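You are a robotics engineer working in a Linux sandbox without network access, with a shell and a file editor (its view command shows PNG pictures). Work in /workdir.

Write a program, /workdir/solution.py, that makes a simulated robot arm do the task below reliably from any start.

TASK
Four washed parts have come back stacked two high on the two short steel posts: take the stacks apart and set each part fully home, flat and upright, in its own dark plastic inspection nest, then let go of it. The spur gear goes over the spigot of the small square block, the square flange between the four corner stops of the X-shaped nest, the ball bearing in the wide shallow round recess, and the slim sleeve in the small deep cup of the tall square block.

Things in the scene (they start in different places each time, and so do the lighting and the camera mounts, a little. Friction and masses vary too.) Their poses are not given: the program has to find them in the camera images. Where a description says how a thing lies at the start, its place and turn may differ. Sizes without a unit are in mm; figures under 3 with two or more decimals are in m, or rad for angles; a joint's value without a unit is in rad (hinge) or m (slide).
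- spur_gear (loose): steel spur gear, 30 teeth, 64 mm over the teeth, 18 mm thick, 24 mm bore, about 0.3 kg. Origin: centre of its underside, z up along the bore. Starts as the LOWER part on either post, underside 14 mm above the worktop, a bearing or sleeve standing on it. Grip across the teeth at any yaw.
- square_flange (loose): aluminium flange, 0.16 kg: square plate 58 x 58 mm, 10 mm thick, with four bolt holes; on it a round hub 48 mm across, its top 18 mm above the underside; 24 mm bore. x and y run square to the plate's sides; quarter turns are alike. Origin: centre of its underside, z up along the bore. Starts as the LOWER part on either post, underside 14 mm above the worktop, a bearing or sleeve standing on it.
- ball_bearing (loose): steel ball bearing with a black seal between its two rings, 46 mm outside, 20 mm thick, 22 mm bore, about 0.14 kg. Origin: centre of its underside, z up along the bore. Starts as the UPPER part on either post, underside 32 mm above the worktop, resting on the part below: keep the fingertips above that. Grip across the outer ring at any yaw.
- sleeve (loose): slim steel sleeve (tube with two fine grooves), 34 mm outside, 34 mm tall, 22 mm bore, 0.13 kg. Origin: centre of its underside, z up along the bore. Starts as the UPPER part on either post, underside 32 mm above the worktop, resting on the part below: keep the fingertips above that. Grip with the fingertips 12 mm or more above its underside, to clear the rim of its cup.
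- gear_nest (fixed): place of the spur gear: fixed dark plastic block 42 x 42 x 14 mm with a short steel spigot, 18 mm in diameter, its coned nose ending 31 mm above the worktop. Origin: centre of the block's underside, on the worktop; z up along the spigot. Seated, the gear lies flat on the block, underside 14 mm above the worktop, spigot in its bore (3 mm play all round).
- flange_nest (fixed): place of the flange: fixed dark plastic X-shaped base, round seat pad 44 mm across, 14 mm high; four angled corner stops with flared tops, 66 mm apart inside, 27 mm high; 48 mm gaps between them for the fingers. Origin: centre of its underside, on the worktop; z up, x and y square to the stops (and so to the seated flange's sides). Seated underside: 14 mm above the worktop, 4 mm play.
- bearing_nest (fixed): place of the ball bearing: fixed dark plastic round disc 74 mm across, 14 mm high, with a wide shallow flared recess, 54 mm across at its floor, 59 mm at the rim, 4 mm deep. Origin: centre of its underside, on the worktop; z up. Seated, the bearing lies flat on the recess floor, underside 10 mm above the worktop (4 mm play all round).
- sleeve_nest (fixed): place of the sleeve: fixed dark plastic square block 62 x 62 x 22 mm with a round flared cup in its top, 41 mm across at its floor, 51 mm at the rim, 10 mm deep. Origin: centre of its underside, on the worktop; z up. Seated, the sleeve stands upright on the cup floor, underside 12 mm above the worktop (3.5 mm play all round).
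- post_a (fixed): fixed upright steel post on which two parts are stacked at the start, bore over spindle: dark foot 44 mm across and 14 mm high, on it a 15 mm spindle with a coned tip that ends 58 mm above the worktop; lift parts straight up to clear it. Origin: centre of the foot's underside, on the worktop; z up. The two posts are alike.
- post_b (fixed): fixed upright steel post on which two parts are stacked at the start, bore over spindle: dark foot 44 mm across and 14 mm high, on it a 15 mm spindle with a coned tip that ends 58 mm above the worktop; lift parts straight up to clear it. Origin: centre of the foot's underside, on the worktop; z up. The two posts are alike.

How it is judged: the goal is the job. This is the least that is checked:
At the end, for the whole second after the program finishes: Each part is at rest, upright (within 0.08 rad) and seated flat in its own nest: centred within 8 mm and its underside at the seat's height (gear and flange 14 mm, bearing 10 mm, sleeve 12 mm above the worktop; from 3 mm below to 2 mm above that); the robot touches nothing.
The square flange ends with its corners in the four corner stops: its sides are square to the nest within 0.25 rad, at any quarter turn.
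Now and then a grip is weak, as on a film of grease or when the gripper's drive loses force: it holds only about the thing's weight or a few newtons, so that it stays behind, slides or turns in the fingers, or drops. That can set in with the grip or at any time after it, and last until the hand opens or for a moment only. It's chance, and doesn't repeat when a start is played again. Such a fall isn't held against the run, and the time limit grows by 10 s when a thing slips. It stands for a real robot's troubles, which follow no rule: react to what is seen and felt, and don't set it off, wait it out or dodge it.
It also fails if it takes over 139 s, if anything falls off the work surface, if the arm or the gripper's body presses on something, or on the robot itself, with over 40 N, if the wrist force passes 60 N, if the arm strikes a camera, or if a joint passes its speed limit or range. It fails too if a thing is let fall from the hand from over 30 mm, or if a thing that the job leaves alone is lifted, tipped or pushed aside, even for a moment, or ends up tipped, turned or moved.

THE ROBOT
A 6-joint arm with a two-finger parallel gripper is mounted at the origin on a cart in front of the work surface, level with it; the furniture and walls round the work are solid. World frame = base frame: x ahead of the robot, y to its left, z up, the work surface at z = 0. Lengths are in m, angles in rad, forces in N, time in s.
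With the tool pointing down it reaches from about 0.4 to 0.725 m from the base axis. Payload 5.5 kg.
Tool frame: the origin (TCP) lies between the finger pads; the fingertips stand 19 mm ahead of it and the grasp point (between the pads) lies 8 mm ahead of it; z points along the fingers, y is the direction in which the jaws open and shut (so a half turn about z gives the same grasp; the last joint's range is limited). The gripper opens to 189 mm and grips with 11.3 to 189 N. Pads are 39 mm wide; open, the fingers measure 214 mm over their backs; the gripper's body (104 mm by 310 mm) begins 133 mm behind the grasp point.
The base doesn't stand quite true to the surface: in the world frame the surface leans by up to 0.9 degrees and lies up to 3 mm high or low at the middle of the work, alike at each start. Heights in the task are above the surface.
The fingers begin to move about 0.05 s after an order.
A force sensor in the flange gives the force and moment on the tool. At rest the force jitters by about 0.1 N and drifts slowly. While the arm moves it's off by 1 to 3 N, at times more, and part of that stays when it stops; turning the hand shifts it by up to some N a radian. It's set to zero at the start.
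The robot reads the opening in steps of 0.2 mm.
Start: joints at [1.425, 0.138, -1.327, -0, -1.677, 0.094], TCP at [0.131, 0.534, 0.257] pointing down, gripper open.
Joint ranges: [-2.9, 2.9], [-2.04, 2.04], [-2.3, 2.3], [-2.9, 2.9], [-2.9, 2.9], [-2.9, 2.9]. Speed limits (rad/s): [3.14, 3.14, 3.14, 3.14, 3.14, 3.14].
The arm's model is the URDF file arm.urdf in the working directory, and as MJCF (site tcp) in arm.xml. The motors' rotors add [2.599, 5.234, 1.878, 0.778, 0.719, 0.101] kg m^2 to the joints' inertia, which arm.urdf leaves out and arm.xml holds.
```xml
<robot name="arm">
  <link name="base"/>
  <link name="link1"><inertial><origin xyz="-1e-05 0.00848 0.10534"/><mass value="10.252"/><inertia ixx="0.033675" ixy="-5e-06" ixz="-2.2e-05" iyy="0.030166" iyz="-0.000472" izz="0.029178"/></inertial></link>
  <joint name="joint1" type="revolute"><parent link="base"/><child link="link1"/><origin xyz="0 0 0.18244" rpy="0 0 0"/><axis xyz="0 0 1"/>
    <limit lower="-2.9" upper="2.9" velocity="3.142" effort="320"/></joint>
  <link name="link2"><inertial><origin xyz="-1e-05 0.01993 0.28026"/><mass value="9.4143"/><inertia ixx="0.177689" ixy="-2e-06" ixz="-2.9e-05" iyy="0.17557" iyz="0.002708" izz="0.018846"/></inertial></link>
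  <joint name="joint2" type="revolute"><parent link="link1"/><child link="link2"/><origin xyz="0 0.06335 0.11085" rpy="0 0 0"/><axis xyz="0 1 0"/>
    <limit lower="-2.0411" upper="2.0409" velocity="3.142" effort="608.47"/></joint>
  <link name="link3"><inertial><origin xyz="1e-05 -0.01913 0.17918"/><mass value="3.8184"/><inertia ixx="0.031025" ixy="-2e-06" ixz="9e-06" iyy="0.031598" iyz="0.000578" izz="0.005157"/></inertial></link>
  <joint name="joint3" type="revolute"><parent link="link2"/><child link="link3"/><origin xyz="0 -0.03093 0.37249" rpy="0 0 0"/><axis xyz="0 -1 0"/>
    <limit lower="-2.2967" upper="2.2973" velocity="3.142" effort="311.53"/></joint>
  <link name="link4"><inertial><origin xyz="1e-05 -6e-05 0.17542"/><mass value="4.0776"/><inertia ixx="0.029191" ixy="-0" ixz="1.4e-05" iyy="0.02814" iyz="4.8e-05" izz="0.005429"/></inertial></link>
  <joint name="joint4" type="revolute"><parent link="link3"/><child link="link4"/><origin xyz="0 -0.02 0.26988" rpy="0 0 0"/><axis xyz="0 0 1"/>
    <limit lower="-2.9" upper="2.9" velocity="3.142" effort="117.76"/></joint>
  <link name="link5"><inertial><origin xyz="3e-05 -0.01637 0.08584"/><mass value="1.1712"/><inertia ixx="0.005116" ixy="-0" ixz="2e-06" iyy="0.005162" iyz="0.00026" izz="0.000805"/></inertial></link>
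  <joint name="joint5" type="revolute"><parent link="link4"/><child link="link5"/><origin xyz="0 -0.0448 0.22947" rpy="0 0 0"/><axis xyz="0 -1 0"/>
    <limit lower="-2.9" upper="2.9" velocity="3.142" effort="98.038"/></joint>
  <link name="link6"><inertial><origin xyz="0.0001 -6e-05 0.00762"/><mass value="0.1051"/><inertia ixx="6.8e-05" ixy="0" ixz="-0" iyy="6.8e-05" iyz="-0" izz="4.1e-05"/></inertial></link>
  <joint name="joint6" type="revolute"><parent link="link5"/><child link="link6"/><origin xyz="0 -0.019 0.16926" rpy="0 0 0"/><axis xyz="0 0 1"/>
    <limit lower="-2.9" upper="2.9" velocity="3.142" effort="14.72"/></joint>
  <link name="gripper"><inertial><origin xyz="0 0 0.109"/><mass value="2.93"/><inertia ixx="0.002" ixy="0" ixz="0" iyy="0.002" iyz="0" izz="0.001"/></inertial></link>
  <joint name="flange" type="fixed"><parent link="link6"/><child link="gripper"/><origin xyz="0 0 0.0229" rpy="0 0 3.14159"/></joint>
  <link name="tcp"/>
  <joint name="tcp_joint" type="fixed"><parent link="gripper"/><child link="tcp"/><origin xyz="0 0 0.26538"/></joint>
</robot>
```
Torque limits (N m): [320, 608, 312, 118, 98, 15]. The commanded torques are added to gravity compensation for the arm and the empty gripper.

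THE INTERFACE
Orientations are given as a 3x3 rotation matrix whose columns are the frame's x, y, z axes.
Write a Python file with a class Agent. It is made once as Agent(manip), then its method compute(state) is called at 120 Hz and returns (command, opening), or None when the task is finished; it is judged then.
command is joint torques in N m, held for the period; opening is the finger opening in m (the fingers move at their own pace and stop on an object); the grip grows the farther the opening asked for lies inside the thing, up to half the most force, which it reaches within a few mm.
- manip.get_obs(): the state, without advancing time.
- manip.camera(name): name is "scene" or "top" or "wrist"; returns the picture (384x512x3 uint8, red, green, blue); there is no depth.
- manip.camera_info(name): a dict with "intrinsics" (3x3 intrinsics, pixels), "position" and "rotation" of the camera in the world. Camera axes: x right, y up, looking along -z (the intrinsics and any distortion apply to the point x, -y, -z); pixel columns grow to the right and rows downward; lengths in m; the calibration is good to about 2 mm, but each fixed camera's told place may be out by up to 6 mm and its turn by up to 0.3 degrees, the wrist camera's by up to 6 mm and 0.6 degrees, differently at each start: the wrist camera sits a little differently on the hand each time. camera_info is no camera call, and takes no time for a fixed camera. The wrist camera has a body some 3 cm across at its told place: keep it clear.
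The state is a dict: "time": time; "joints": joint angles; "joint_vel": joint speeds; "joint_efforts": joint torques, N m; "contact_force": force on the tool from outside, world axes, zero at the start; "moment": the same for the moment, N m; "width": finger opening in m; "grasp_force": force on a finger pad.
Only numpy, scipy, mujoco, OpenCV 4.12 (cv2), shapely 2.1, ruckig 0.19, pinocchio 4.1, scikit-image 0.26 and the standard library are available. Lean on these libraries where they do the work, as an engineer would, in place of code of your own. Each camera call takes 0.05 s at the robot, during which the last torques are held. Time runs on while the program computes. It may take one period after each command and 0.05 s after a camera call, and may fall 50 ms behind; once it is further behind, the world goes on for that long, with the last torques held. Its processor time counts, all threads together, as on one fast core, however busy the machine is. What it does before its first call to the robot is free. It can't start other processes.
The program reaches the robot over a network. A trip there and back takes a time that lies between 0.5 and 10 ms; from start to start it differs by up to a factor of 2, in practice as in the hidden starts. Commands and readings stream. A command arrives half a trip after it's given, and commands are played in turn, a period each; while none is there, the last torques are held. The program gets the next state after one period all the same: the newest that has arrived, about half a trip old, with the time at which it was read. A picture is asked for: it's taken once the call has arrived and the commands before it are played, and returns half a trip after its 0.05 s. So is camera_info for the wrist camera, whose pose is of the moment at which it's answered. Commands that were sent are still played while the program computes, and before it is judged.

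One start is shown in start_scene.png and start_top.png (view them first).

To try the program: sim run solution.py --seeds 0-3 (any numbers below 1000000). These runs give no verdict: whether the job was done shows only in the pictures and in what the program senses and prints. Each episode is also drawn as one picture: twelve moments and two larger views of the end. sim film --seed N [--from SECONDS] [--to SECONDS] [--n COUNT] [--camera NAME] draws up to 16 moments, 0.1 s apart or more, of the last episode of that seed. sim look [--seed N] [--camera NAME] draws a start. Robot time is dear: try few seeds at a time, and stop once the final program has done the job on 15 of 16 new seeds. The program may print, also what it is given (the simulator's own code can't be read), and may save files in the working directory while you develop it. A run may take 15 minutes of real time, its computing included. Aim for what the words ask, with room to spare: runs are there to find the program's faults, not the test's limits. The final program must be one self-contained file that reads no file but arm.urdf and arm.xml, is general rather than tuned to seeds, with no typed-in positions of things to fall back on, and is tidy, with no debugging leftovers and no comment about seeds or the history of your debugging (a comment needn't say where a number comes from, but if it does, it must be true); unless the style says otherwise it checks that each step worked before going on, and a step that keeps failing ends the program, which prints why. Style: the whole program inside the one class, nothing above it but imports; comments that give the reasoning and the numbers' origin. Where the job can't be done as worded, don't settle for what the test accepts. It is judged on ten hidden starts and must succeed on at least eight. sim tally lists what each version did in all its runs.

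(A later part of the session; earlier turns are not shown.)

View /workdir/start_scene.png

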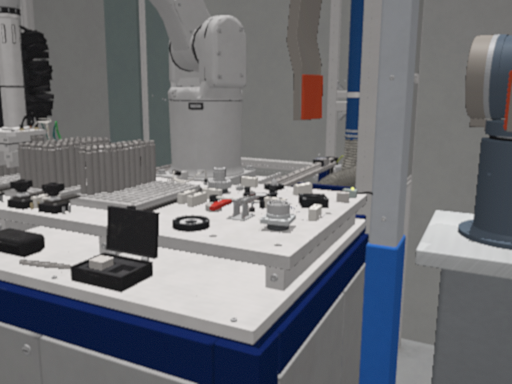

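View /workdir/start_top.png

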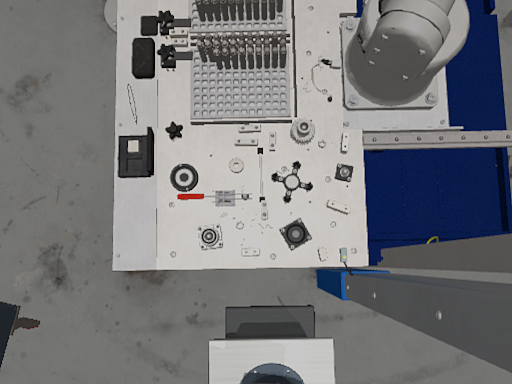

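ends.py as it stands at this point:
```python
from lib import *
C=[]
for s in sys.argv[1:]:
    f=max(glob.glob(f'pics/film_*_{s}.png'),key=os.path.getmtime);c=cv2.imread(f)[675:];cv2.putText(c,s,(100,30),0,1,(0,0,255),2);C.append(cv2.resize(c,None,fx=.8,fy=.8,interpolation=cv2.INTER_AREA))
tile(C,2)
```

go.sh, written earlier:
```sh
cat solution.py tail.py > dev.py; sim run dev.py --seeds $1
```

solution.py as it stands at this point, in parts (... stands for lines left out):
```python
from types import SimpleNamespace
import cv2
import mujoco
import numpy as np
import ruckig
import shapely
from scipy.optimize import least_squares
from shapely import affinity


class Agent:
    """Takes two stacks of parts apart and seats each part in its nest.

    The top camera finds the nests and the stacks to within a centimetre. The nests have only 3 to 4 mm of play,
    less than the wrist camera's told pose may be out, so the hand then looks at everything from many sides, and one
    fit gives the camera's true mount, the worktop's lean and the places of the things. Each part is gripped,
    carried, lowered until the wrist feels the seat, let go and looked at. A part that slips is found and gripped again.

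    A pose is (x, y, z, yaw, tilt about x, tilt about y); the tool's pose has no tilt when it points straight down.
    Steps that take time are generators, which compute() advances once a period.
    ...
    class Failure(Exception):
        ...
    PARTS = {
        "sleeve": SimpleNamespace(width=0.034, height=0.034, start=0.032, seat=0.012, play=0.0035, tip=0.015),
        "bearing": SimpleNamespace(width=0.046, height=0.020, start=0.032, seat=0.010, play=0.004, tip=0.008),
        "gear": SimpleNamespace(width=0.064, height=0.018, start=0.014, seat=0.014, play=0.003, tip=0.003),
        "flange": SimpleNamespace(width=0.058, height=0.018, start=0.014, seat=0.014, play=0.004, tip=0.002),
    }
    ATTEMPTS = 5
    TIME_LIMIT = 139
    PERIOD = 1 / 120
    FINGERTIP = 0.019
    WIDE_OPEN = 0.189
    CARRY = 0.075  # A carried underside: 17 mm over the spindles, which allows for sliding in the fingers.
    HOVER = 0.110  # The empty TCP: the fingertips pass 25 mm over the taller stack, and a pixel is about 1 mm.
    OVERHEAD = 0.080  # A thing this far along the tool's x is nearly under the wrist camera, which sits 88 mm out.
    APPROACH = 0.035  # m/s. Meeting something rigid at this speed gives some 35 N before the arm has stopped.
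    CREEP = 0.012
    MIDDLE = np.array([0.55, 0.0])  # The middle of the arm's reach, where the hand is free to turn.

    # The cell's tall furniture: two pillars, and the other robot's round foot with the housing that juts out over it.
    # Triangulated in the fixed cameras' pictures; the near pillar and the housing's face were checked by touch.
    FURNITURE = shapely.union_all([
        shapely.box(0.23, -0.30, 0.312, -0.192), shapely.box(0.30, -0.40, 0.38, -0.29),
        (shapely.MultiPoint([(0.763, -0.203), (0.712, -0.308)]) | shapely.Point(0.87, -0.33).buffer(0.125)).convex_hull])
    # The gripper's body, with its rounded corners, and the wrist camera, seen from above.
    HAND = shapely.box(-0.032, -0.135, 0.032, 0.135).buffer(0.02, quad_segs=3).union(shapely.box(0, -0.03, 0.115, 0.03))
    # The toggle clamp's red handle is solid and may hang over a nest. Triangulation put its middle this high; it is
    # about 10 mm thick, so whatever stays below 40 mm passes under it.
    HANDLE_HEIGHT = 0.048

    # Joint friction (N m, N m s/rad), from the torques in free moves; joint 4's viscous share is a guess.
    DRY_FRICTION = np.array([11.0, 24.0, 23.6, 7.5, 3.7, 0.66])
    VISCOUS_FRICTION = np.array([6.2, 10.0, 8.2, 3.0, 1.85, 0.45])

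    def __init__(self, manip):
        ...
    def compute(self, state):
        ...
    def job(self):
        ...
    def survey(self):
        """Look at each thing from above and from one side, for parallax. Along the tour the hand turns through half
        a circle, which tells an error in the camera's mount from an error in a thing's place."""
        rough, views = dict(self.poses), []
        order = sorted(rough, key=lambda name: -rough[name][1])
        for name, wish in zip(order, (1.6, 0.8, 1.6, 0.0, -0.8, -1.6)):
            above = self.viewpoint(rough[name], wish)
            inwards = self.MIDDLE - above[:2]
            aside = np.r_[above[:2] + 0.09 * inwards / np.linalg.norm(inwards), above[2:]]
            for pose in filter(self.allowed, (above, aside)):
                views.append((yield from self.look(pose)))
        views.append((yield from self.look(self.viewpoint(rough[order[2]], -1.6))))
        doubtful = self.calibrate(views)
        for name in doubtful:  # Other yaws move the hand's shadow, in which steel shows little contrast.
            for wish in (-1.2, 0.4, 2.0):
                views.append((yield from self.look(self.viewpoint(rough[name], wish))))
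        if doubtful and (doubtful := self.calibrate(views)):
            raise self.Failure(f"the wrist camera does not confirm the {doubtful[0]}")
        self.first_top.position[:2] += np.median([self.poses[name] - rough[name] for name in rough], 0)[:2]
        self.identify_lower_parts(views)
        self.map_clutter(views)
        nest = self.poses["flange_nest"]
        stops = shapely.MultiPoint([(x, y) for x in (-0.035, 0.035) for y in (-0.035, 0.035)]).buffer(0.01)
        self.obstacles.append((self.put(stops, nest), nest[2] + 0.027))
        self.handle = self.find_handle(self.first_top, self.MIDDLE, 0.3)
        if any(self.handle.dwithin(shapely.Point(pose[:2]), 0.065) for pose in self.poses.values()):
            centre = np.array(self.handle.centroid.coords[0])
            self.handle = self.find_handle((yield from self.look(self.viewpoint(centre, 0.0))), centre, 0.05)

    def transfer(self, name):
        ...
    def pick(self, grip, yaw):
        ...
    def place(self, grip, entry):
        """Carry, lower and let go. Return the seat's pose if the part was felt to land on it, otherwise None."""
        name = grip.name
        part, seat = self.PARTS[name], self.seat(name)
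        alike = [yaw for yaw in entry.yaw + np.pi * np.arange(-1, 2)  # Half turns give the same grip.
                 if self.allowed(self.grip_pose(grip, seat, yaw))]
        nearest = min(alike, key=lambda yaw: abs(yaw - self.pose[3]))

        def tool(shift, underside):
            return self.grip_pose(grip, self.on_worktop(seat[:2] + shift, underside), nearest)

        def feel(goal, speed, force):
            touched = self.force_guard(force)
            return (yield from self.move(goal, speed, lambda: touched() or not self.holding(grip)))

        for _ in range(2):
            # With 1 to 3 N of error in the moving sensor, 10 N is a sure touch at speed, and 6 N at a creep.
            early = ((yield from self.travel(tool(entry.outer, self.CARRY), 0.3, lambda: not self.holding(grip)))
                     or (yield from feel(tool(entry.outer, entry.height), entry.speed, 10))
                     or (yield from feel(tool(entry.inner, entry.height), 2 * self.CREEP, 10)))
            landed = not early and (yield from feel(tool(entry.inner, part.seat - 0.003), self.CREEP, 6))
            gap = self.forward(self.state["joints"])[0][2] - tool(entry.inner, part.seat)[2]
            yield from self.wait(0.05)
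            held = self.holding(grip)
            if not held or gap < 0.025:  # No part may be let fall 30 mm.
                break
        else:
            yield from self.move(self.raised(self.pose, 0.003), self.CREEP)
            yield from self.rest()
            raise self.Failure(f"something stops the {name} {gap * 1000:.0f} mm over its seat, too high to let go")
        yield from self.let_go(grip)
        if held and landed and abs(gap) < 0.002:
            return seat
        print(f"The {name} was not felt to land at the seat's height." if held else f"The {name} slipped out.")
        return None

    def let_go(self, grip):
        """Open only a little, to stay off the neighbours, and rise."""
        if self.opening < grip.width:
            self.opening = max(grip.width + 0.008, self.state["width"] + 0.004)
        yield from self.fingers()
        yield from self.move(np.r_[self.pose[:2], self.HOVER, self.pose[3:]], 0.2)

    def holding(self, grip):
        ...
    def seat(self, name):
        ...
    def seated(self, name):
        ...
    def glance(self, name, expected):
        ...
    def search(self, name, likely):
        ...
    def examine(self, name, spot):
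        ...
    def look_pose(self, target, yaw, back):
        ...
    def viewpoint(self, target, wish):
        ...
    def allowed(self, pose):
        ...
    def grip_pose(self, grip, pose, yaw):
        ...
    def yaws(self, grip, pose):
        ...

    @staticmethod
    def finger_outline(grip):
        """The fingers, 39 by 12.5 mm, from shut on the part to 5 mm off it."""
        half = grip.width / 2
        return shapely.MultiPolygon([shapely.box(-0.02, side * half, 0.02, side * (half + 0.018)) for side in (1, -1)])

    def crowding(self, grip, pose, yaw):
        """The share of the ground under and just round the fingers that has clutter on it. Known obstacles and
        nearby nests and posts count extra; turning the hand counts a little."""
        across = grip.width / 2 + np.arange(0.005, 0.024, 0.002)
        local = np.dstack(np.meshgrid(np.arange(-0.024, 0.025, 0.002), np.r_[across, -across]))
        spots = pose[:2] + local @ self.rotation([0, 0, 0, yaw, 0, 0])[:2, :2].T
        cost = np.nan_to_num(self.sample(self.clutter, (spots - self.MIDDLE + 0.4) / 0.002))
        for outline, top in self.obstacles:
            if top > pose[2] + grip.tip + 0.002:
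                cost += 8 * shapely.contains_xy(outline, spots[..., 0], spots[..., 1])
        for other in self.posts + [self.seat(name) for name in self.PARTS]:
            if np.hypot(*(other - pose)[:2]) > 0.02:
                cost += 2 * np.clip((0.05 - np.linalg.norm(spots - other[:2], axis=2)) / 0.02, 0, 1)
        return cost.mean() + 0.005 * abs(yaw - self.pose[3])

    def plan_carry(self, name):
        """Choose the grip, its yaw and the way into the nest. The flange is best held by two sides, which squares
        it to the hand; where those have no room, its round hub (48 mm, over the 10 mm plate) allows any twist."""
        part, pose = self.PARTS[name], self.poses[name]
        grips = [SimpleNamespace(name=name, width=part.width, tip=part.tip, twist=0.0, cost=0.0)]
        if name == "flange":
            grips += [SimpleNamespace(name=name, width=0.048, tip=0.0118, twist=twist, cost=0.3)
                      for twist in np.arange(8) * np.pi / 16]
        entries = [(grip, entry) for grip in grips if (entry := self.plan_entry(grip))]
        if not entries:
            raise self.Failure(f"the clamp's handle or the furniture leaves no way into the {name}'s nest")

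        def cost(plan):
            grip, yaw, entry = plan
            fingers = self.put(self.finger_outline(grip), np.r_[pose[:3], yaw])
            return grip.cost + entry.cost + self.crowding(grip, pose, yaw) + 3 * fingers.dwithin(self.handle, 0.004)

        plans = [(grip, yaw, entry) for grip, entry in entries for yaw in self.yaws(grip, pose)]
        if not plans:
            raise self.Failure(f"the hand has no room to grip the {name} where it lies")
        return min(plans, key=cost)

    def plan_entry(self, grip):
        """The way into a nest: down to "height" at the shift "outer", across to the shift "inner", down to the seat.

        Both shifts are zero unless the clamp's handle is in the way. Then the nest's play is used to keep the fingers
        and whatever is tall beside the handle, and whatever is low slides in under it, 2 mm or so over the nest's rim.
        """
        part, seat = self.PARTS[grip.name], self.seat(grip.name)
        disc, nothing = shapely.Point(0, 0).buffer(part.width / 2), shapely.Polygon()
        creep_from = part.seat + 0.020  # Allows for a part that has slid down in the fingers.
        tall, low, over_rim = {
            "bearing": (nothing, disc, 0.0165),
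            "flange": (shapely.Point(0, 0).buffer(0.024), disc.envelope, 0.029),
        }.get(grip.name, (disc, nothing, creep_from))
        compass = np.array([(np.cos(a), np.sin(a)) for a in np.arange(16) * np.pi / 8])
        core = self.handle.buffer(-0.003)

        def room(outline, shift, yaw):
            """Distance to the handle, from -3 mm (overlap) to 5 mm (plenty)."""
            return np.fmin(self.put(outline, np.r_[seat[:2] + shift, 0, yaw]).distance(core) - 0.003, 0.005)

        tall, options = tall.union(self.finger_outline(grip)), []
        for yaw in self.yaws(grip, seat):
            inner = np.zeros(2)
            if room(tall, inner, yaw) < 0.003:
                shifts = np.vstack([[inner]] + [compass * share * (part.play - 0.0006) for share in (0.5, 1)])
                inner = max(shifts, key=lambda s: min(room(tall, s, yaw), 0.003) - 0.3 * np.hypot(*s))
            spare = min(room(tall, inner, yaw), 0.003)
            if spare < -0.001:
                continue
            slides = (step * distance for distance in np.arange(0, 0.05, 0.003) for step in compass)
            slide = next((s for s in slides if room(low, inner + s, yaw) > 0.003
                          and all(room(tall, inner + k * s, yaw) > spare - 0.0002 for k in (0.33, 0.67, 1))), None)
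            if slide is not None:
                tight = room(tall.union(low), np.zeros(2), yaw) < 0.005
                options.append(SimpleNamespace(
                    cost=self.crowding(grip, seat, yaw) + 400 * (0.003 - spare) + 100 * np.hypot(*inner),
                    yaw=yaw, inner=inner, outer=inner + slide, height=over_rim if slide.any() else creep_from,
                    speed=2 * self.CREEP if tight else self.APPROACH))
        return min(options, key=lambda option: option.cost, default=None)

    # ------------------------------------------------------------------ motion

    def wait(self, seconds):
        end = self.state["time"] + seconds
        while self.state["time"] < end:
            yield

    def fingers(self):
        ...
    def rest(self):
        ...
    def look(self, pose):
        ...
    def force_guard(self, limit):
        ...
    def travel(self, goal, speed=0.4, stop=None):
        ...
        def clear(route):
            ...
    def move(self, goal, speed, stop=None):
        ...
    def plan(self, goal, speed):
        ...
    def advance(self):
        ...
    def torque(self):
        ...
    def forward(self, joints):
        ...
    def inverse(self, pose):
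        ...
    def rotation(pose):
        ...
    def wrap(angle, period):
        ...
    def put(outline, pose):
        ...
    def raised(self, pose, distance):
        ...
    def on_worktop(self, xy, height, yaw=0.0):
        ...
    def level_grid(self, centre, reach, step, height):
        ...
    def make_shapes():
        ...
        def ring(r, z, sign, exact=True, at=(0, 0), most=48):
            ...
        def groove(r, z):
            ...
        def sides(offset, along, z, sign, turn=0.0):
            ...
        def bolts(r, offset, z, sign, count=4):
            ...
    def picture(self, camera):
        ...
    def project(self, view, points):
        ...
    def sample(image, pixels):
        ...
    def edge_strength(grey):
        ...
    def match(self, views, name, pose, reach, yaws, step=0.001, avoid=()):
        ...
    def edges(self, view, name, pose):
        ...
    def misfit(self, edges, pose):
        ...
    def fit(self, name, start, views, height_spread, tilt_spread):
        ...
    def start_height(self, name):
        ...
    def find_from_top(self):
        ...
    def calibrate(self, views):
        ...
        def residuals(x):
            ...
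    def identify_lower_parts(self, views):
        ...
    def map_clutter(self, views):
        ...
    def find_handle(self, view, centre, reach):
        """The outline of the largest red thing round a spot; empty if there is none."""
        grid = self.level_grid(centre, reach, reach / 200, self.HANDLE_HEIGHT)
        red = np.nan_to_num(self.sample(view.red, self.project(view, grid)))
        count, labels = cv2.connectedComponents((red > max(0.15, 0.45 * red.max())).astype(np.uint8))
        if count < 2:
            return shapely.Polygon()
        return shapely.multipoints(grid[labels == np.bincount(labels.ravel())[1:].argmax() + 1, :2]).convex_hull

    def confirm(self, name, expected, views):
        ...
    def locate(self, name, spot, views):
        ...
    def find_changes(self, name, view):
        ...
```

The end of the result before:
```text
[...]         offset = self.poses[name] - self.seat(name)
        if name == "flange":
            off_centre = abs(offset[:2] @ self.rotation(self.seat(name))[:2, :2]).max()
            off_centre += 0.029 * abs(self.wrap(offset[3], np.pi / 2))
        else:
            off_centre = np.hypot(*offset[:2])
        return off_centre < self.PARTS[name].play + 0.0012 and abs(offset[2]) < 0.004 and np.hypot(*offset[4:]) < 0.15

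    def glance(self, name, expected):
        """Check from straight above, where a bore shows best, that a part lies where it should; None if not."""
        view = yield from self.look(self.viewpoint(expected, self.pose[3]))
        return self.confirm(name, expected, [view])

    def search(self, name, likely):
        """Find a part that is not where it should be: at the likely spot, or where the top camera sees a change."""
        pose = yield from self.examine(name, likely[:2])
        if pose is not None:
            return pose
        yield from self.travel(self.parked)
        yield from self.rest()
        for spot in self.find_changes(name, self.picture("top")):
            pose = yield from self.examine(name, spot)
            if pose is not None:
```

```bash
cd /workdir; sed -i 's/to within a centimetre/to about a centimetre/' solution.py; sim run solution.py --seeds 1000-1007; python3 ends.py $(seq 1000 1007)
```

View /workdir/m.png

```text
seed 1000: ran (71.75 s, 5.0 s of it while the program computed)
  peaks (forces smoothed over 0.04 s; joint_speed as a share of its limit): {'wrist_N': 11.99, 'joint_speed': 0.74}
  printed:
    All four parts are seated.
seed 1001: ran (67.85 s, 4.93 s of it while the program computed)
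  peaks (forces smoothed over 0.04 s; joint_speed as a share of its limit): {'wrist_N': 12.48, 'joint_speed': 0.73}
  printed:
    All four parts are seated.
seed 1002: ran (65.43 s, 4.67 s of it while the program computed)
  peaks (forces smoothed over 0.04 s; joint_speed as a share of its limit): {'wrist_N': 11.7, 'joint_speed': 0.67}
  printed:
    All four parts are seated.
seed 1003: ran (76.48 s, 4.99 s of it while the program computed)
  peaks (forces smoothed over 0.04 s; joint_speed as a share of its limit): {'wrist_N': 10.09, 'joint_speed': 0.67}
  printed:
    The flange did not come up with the hand.
    All four parts are seated.
seed 1004: ran (22.87 s, 4.03 s of it while the program computed)
  peaks (forces smoothed over 0.04 s; joint_speed as a share of its limit): {'wrist_N': 5.3, 'joint_speed': 0.61}
  printed:
    Stopped: the clamp's handle or the furniture leaves no way into the sleeve's nest.
seed 1005: ran (55.73 s, 4.87 s of it while the program computed)
  peaks (forces smoothed over 0.04 s; joint_speed as a share of its limit): {'wrist_N': 11.37, 'joint_speed': 0.66}
  printed:
    Stopped: the clamp's handle or the furniture leaves no way into the flange's nest.
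seed 1006: ran (72.38 s, 5.74 s of it while the program computed)
  peaks (forces smoothed over 0.04 s; joint_speed as a share of its limit): {'wrist_N': 11.59, 'joint_speed': 0.68}
  printed:
    The sleeve was not felt to land at the seat's height.
    All four parts are seated.
seed 1007: ran (79.39 s, 4.95 s of it while the program computed)
  peaks (forces smoothed over 0.04 s; joint_speed as a share of its limit): {'wrist_N': 12.54, 'joint_speed': 0.63}
  printed:
    The sleeve was not felt to land at the seat's height.
    The gear was not felt to land at the seat's height.
    All four parts are seated.
seed 1000 drawn, picture: /workdir/pics/film_47_1000.png
seed 1001 drawn, picture: /workdir/pics/film_47_1001.png
seed 1002 drawn, picture: /workdir/pics/film_47_1002.png
seed 1003 drawn, picture: /workdir/pics/film_47_1003.png
seed 1004 drawn, picture: /workdir/pics/film_47_1004.png
seed 1005 drawn, picture: /workdir/pics/film_47_1005.png
seed 1006 drawn, picture: /workdir/pics/film_47_1006.png
seed 1007 drawn, picture: /workdir/pics/film_47_1007.png
8 run
```

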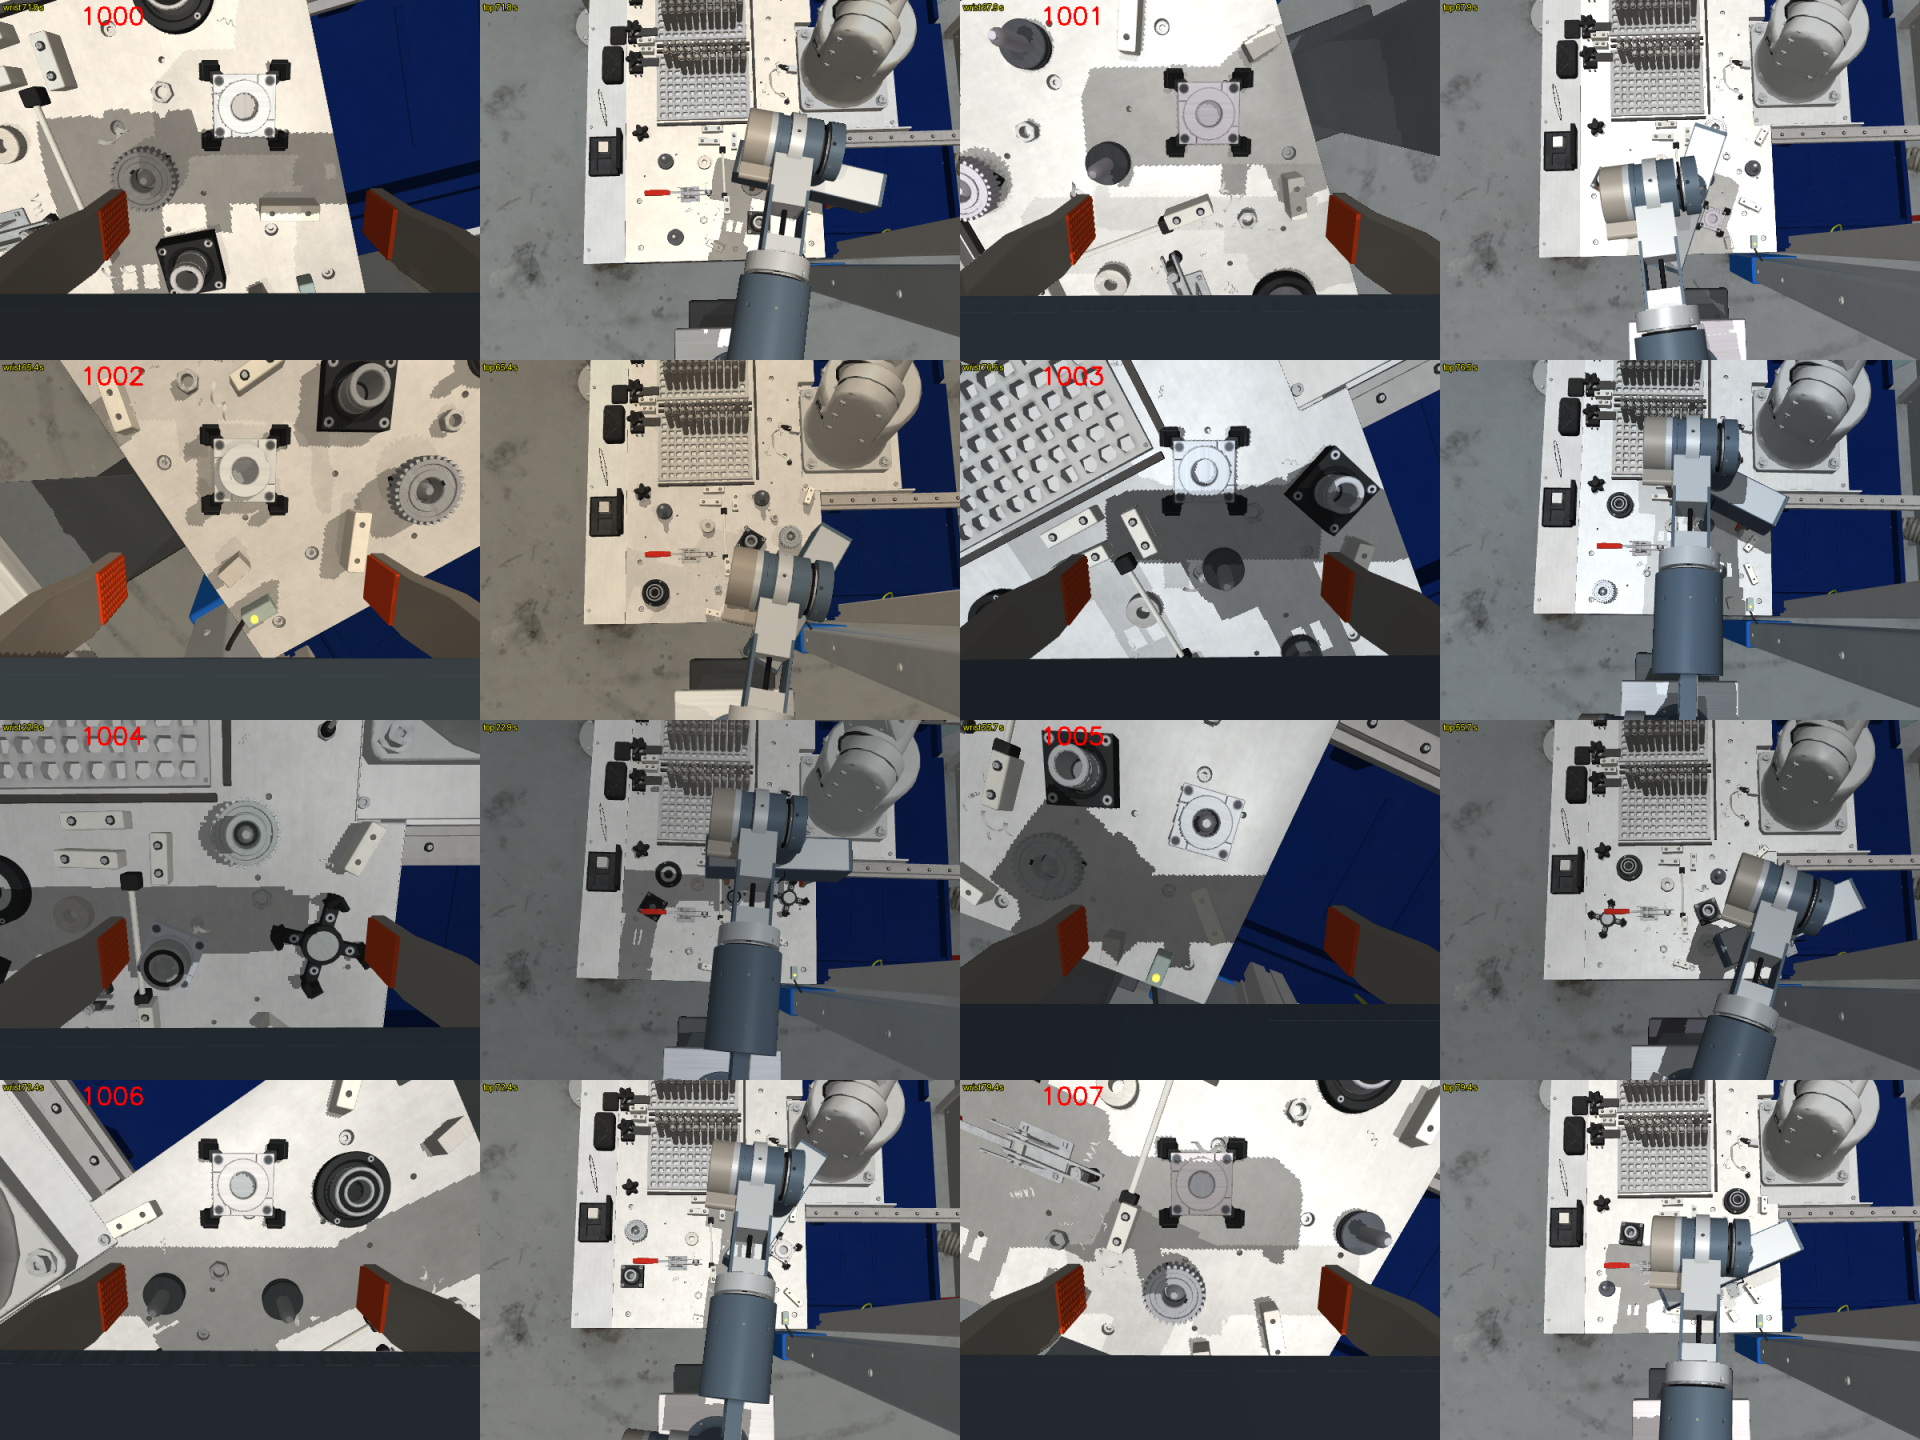

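```bash
cd /workdir; cat solution.py > pr.py; cat >> pr.py <<'E'

Base=Agent
np.set_printoptions(precision=1,suppress=True,linewidth=200)
class Agent(Base):
    def transfer(s,n):
        if n=='bearing': yield from super().transfer(n)
    def place(s,g,e):
        T=lambda x,y,z,yaw:s.grip_pose(g,s.on_worktop(np.array([x,y]),z),yaw)
        def say(k,hit):
            p=s.forward(s.state['joints'])[0];u=p[2]-T(p[0],p[1],0,0)[2];print(k,hit,p[:2]*1e3,'underside %.1f top %.1f'%(u*1e3,u*1e3+20),round(s.state['grasp_force']))
        for (x0,y0),(x,y),yaw in (((.515,.268),(.515,.251),1.57),((.556,.21),(.5425,.21),0),((.556,.18),(.5425,.18),0)):
            yield from s.travel(T(x,y,.075,yaw));say('top',(yield from s.move(T(x,y,.035,yaw),.012,s.force_guard(6))))
            yield from s.travel(T(x0,y0,.075,yaw));say('down',(yield from s.move(T(x0,y0,.012,yaw),.03,s.force_guard(8))))
            say('table',(yield from s.move(T(x0,y0,-.003,yaw),.012,s.force_guard(6))));yield from s.move(T(x0,y0,.012,yaw),.03)
            say('in',(yield from s.move(T(x,y,.012,yaw),.015,s.force_guard(8))))
            say('UP',(yield from s.move(T(x,y,.035,yaw),.008,s.force_guard(6))))
            yield from s.move(T(x,y,.012,yaw),.03);yield from s.move(T(x0,y0,.012,yaw),.05);yield from s.move(T(x0,y0,.075,yaw),.1)
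        return (yield from super().place(g,e))
E
sim run pr.py --seeds 1002
```

```text
seed 1002: ran (65.83 s, 4.14 s of it while the program computed)
  peaks (forces smoothed over 0.04 s; joint_speed as a share of its limit): {'wrist_N': 10.75, 'joint_speed': 0.67}
  printed:
    top True [515.3 251.4] underside 51.4 top 71.4 95
    down False [515.1 268.5] underside 12.1 top 32.1 94
    table True [515.1 268.6] underside 0.1 top 20.1 94
    in False [514.9 251.6] underside 12.0 top 32.0 94
    UP True [515.  251.6] underside 20.9 top 40.9 94
    top True [542.7 210.8] underside 53.0 top 73.0 95
    down False [556.  210.6] underside 12.1 top 32.1 94
    table True [556.  210.7] underside 0.1 top 20.1 95
    in False [542.5 210.7] underside 12.0 top 32.0 95
    UP True [542.5 210.6] underside 22.0 top 42.0 95
    top True [542.9 180.8] underside 52.0 top 72.0 95
    down False [556.  180.7] underside 12.1 top 32.1 94
    table True [556.1 180.6] underside 0.1 top 20.1 95
    in False [542.9 180.6] underside 12.1 top 32.1 97
    UP True [543.  180.6] underside 22.6 top 42.6 96
    All four parts are seated.
seed 1002 drawn, picture: /workdir/pics/film_48_1002.png
1 run
```

```bash
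cd /workdir; python3 - <<'E'
s=open('solution.py').read()
a=s.index("    # The toggle clamp's red");b=s.index("    HANDLE_HEIGHT")
s=s[:a]+'''    # The toggle clamp's red handle is solid and may hang over a nest. Triangulation put its outline this high, and
    # touch its underside at 41 to 43 mm: the bearing and the flange's plate pass under it, a seated sleeve cannot.
'''+s[b:]
open('solution.py','w').write(s)
E
sim run solution.py --seeds 1008-1015; python3 ends.py $(seq 1008 1015)
```

View /workdir/m.png

```text
seed 1008: ran (65.2 s, 4.64 s of it while the program computed)
  peaks (forces smoothed over 0.04 s; joint_speed as a share of its limit): {'wrist_N': 12.48, 'joint_speed': 0.6}
  printed:
    All four parts are seated.
seed 1009: ran (70.47 s, 4.53 s of it while the program computed)
  peaks (forces smoothed over 0.04 s; joint_speed as a share of its limit): {'wrist_N': 10.63, 'joint_speed': 0.74}
  printed:
    All four parts are seated.
seed 1010: ran (68.05 s, 4.92 s of it while the program computed)
  peaks (forces smoothed over 0.04 s; joint_speed as a share of its limit): {'wrist_N': 12.49, 'joint_speed': 0.74}
  printed:
    All four parts are seated.
seed 1011: ran (64.63 s, 4.52 s of it while the program computed)
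  peaks (forces smoothed over 0.04 s; joint_speed as a share of its limit): {'wrist_N': 11.52, 'joint_speed': 0.66}
  printed:
    All four parts are seated.
seed 1012: ran (65.88 s, 4.59 s of it while the program computed)
  peaks (forces smoothed over 0.04 s; joint_speed as a share of its limit): {'wrist_N': 12.0, 'joint_speed': 0.72}
  printed:
    All four parts are seated.
seed 1013: ran (68.43 s, 4.9 s of it while the program computed)
  peaks (forces smoothed over 0.04 s; joint_speed as a share of its limit): {'wrist_N': 35.63, 'joint_speed': 0.68}
  printed:
    All four parts are seated.
seed 1014: ran (55.61 s, 4.92 s of it while the program computed)
  peaks (forces smoothed over 0.04 s; joint_speed as a share of its limit): {'wrist_N': 9.87, 'joint_speed': 0.68}
  printed:
    Stopped: the clamp's handle or the furniture leaves no way into the flange's nest.
seed 1015: ran (58.9 s, 5.3 s of it while the program computed)
  peaks (forces smoothed over 0.04 s; joint_speed as a share of its limit): {'wrist_N': 9.24, 'joint_speed': 0.64}
  printed:
    Stopped: the clamp's handle or the furniture leaves no way into the flange's nest.
seed 1008 drawn, picture: /workdir/pics/film_56_1008.png
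seed 1009 drawn, picture: /workdir/pics/film_56_1009.png
seed 1010 drawn, picture: /workdir/pics/film_56_1010.png
seed 1011 drawn, picture: /workdir/pics/film_56_1011.png
seed 1012 drawn, picture: /workdir/pics/film_56_1012.png
seed 1013 drawn, picture: /workdir/pics/film_56_1013.png
seed 1014 drawn, picture: /workdir/pics/film_56_1014.png
seed 1015 drawn, picture: /workdir/pics/film_56_1015.png
8 run
```

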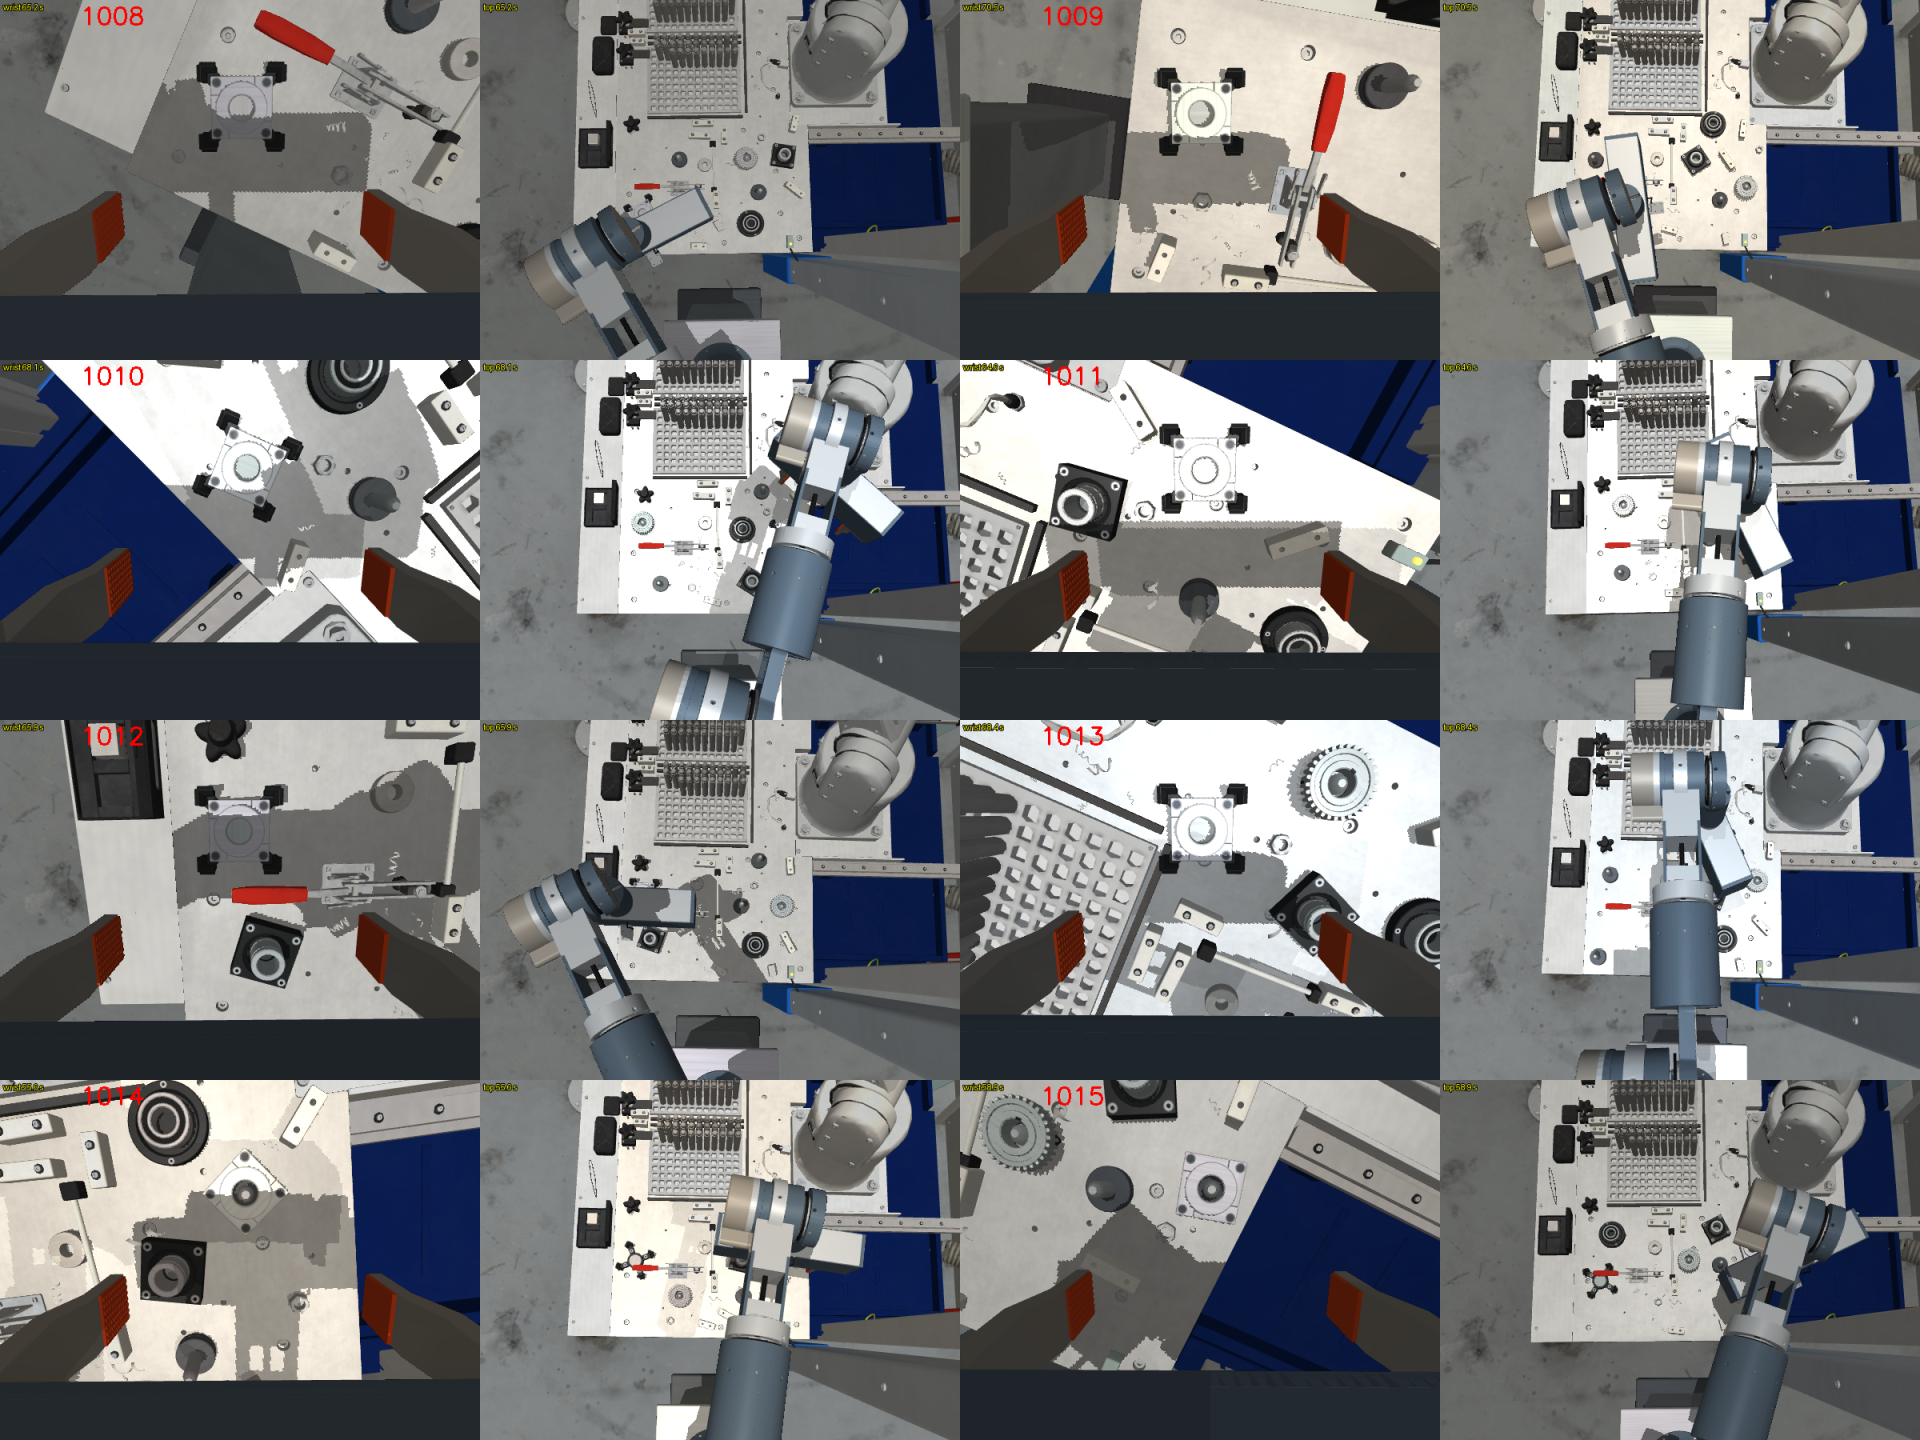

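```bash
cd /workdir; cp solution.py v3.py; python3 - <<'E'
s=open('solution.py').read()
def rep(a,b):
    global s
    assert s.count(a)==1,a
    s=s.replace(a,b)
def between(a,b,new):
    global s
    i=s.index(a);j=s.index(b,i);s=s[:i]+new+s[j:]
rep("tool(entry.inner, part.seat - 0.003)","tool(entry.inner, support - 0.003)")
rep('''        nearest = min(alike, key=lambda yaw: abs(yaw - self.pose[3]))
''','''        nearest = min(alike, key=lambda yaw: abs(yaw - self.pose[3]))
        support = self.STOP_HEIGHT if entry.perch else part.seat
''')
rep('''        if held and landed and abs(gap) < 0.002:
''','''        if held and entry.perch and not early:
            yield from self.nudge(entry.inner)
            return None
        if held and landed and abs(gap) < 0.002:
''')
rep('''    def let_go(''','''    def nudge(self, shift):
        """Push the perched flange by its raised edge, with the shut fingers' narrow side, until it drops off the stops.
        They pass through the gap between the stops and end where the seated plate's edge is, 29 mm from the centre."""
        seat, distance = self.seat("flange"), np.hypot(*shift)

        def tool(edge, tip, yaw):
            return self.on_worktop(seat[:2] + shift / distance * (edge + 0.0195), tip + self.FINGERTIP, yaw)

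        start, low, high = distance + 0.035, self.STOP_HEIGHT - 0.001, self.HOVER - self.FINGERTIP
        yaws = np.arctan2(shift[1], shift[0]) + np.pi * np.arange(-1, 2)
        yaw = min(yaws, key=lambda y: (not self.allowed(tool(start, high, y)), abs(y - self.pose[3])))
        self.opening = 0.003
        yield from self.travel(tool(start, high, yaw))
        yield from self.fingers()
        if not (yield from self.move(tool(start, low, yaw), self.APPROACH, self.force_guard(10))):
            yield from self.move(tool(0.029, low, yaw), self.CREEP, self.force_guard(12))
            yield from self.move(self.pose + np.r_[0.004 * shift / distance, np.zeros(4)], self.APPROACH)
        yield from self.move(np.r_[self.pose[:2], self.HOVER, self.pose[3:]], 0.2)
        yield from self.travel(np.r_[seat[:2], self.pose[2:]])

    def let_go(''')
rep("nest[2] + 0.027","nest[2] + self.STOP_HEIGHT")
rep("    WIDE_OPEN = 0.189\n","    WIDE_OPEN = 0.189\n    STOP_HEIGHT = 0.027  # The corner stops of the flange's nest.\n")
between("    def crowding(","    def plan_carry",'''    def crowding(self, grip, pose, yaw):
        """How crowded the ground under and just round the fingers is; turning the hand counts a little too."""
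        across = grip.width / 2 + np.arange(0.005, 0.024, 0.002)
        cost = self.ground_cost(pose, yaw, np.arange(-0.024, 0.025, 0.002), np.r_[across, -across], pose[2] + grip.tip)
        return cost + 0.005 * abs(yaw - self.pose[3])

    def ground_cost(self, pose, yaw, xs, ys, z):
        """The share of a patch beside a pose that has clutter on it. Known obstacles that reach above z, and other
        nests and posts, count extra."""
        spots = pose[:2] + np.dstack(np.meshgrid(xs, ys)) @ self.rotation([0, 0, 0, yaw, 0, 0])[:2, :2].T
        cost = np.nan_to_num(self.sample(self.clutter, (spots - self.MIDDLE + 0.4) / 0.002))
        for outline, top in self.obstacles:
            if top > z + 0.002:
                cost += 8 * shapely.contains_xy(outline, spots[..., 0], spots[..., 1])
        for other in self.posts + [self.seat(name) for name in self.PARTS]:
            if np.hypot(*(other - pose)[:2]) > 0.02:
                cost += 2 * np.clip((0.05 - np.linalg.norm(spots - other[:2], axis=2)) / 0.02, 0, 1)
        return cost.mean()

''')
rep('''2 mm or so over the nest's rim.
''','''2 mm or so over the nest's rim.
        If the flange's hub is still in the way, the flange is perched on two stops, off to one side: let go, it tips
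        into the nest, which takes the hub below the handle, and can be nudged home.
''')
rep("disc.envelope, 0.029)","disc.envelope, self.STOP_HEIGHT + 0.002)")
between("        tall, options = tall.union","    # ------------------------------------------------------------------ motion",'''        def shifts(yaw):
            """Where the part may be let go, as (shift, cost, whether it perches)."""
            shift = np.zeros(2)
            if room(tall, shift, yaw) < 0.003:
                within = np.vstack([[shift]] + [compass * share * (part.play - 0.0006) for share in (0.5, 1)])
                shift = max(within, key=lambda s: min(room(tall, s, yaw), 0.003) - 0.3 * np.hypot(*s))
                for heading in seat[3] + np.arange(4) * np.pi / 2 if grip.name == "flange" else ():
                    # From 12 mm the plate is well onto the stops; up to 30 mm its weight is still inside them.
                    perches = np.outer(np.arange(0.012, 0.031, 0.002), (np.cos(heading), np.sin(heading)))
                    perch = next((s for s in perches if room(tall, s, yaw) > 0.003), None)
                    if perch is not None:
                        lane = np.arange(0.04, np.hypot(*perch) + 0.08, 0.002), np.arange(-0.02, 0.021, 0.002)
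                        crowd = self.ground_cost(seat, heading, *lane, seat[2] + 0.012)
                        yield perch, 0.8 + 20 * np.hypot(*perch) + 2 * crowd, True
            yield shift, 100 * np.hypot(*shift), False

        tall, options = tall.union(self.finger_outline(grip)), []
        for yaw in self.yaws(grip, seat):
            tight = min(room(tall, np.zeros(2), yaw), room(low, np.zeros(2), seat[3])) < 0.005
            for inner, cost, perch in shifts(yaw):
                spare = min(room(tall, inner, yaw), 0.003)
                if spare < -0.001:
                    continue
                slides = (step * distance for distance in np.arange(0, 0.05, 0.003) for step in compass)
                slide = next((s for s in slides if room(low, inner + s, seat[3]) > 0.003
                              and all(room(tall, inner + k * s / 3, yaw) > spare - 0.0002 for k in (1, 2, 3))), None)
                if slide is not None:
                    options.append(SimpleNamespace(
                        cost=cost + self.crowding(grip, seat + np.r_[inner, np.zeros(4)] / 2, yaw) + 400 * (0.003 - spare),
                        yaw=yaw, inner=inner, outer=inner + slide, height=over_rim if slide.any() else creep_from,
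                        perch=perch, speed=2 * self.CREEP if tight else self.APPROACH))
        return min(options, key=lambda option: option.cost, default=None)

''')
rep("self.crowding(grip, seat + np.r_[inner, np.zeros(4)] / 2, yaw)","self.crowding(grip, seat, yaw)")
open('solution.py','w').write(s)
E
sh go.sh 8,1015,1013; python3 ends.py 8 1015 1013
```

View /workdir/m.png

```text
seed 8: ran (81.92 s, 10.4 s of it while the program computed)
  peaks (forces smoothed over 0.04 s; joint_speed as a share of its limit): {'wrist_N': 11.2, 'joint_speed': 0.62}
  printed:
    15.6 cal [ 1.4  0.9 -2.   2.7  2.4  6.5  0.2  1.2] [ 1.   4.8 -8.3] [6, 6, 1, 5, 11, 8]
    54.9 confirm flange [ 0.8 -1.5] 0.90
    54.9 entry flange 0.058 0.0 [13.9 -1.3] [22.9 -1.3] -0.09 1.35
    64.0 letgo flange [13.7 -0.8 10.2] w 57.4 g 96
    75.1 locate flange [-0.7  0.6 11.5  9.6 -8.4] 0.62
    All four parts are seated.
    /workdir/d/r_25070294.pkl
seed 1015: ran (90.68 s, 10.68 s of it while the program computed)
  peaks (forces smoothed over 0.04 s; joint_speed as a share of its limit): {'wrist_N': 9.1, 'joint_speed': 0.64}
  printed:
    15.9 cal [-6.  -1.  -1.3  3.6 -4.2  6.6  1.7 -0.1] [  0.4   3.6 -13.2] [5, 6, 4, 9, 11, 2]
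    62.7 entry flange 0.058 0.0 [-25.3  -5.8] [-30.9  -3.5] 0.22 1.77
    71.5 letgo flange [-25.1  -4.9  12.2] w 57.4 g 95
    83.6 locate flange [-0.3  0.5 14.  -0.  -0.1] 0.70
    All four parts are seated.
    /workdir/d/r_22549692.pkl
seed 1013: ran (71.95 s, 5.1 s of it while the program computed)
  peaks (forces smoothed over 0.04 s; joint_speed as a share of its limit): {'wrist_N': 35.47, 'joint_speed': 0.68}
  printed:
    15.4 cal [ 3.2  1.  -2.3 -1.5  2.3  5.   0.5 -0.3] [  1.   -0.1 -17. ] [5, 2, 6, 8, 7, 3]
    28.6 letgo sleeve [ 0.1  0.2 -2.7] w 32.3 g 44
    The sleeve was not felt to land at the seat's height.
    33.6 locate sleeve [ 0.2 -0.2 11.   1.4 -3.6] 0.98
    68.7 KNOCK [-26.1  -8.5  -3.9] [  694.8   -96.3    36.8 -1159.2   -17.      0.1]
    All four parts are seated.
    /workdir/d/r_25461212.pkl
seed 8 drawn, picture: /workdir/pics/film_59_8.png
seed 1013 drawn, picture: /workdir/pics/film_59_1013.png
seed 1015 drawn, picture: /workdir/pics/film_59_1015.png
3 run
```

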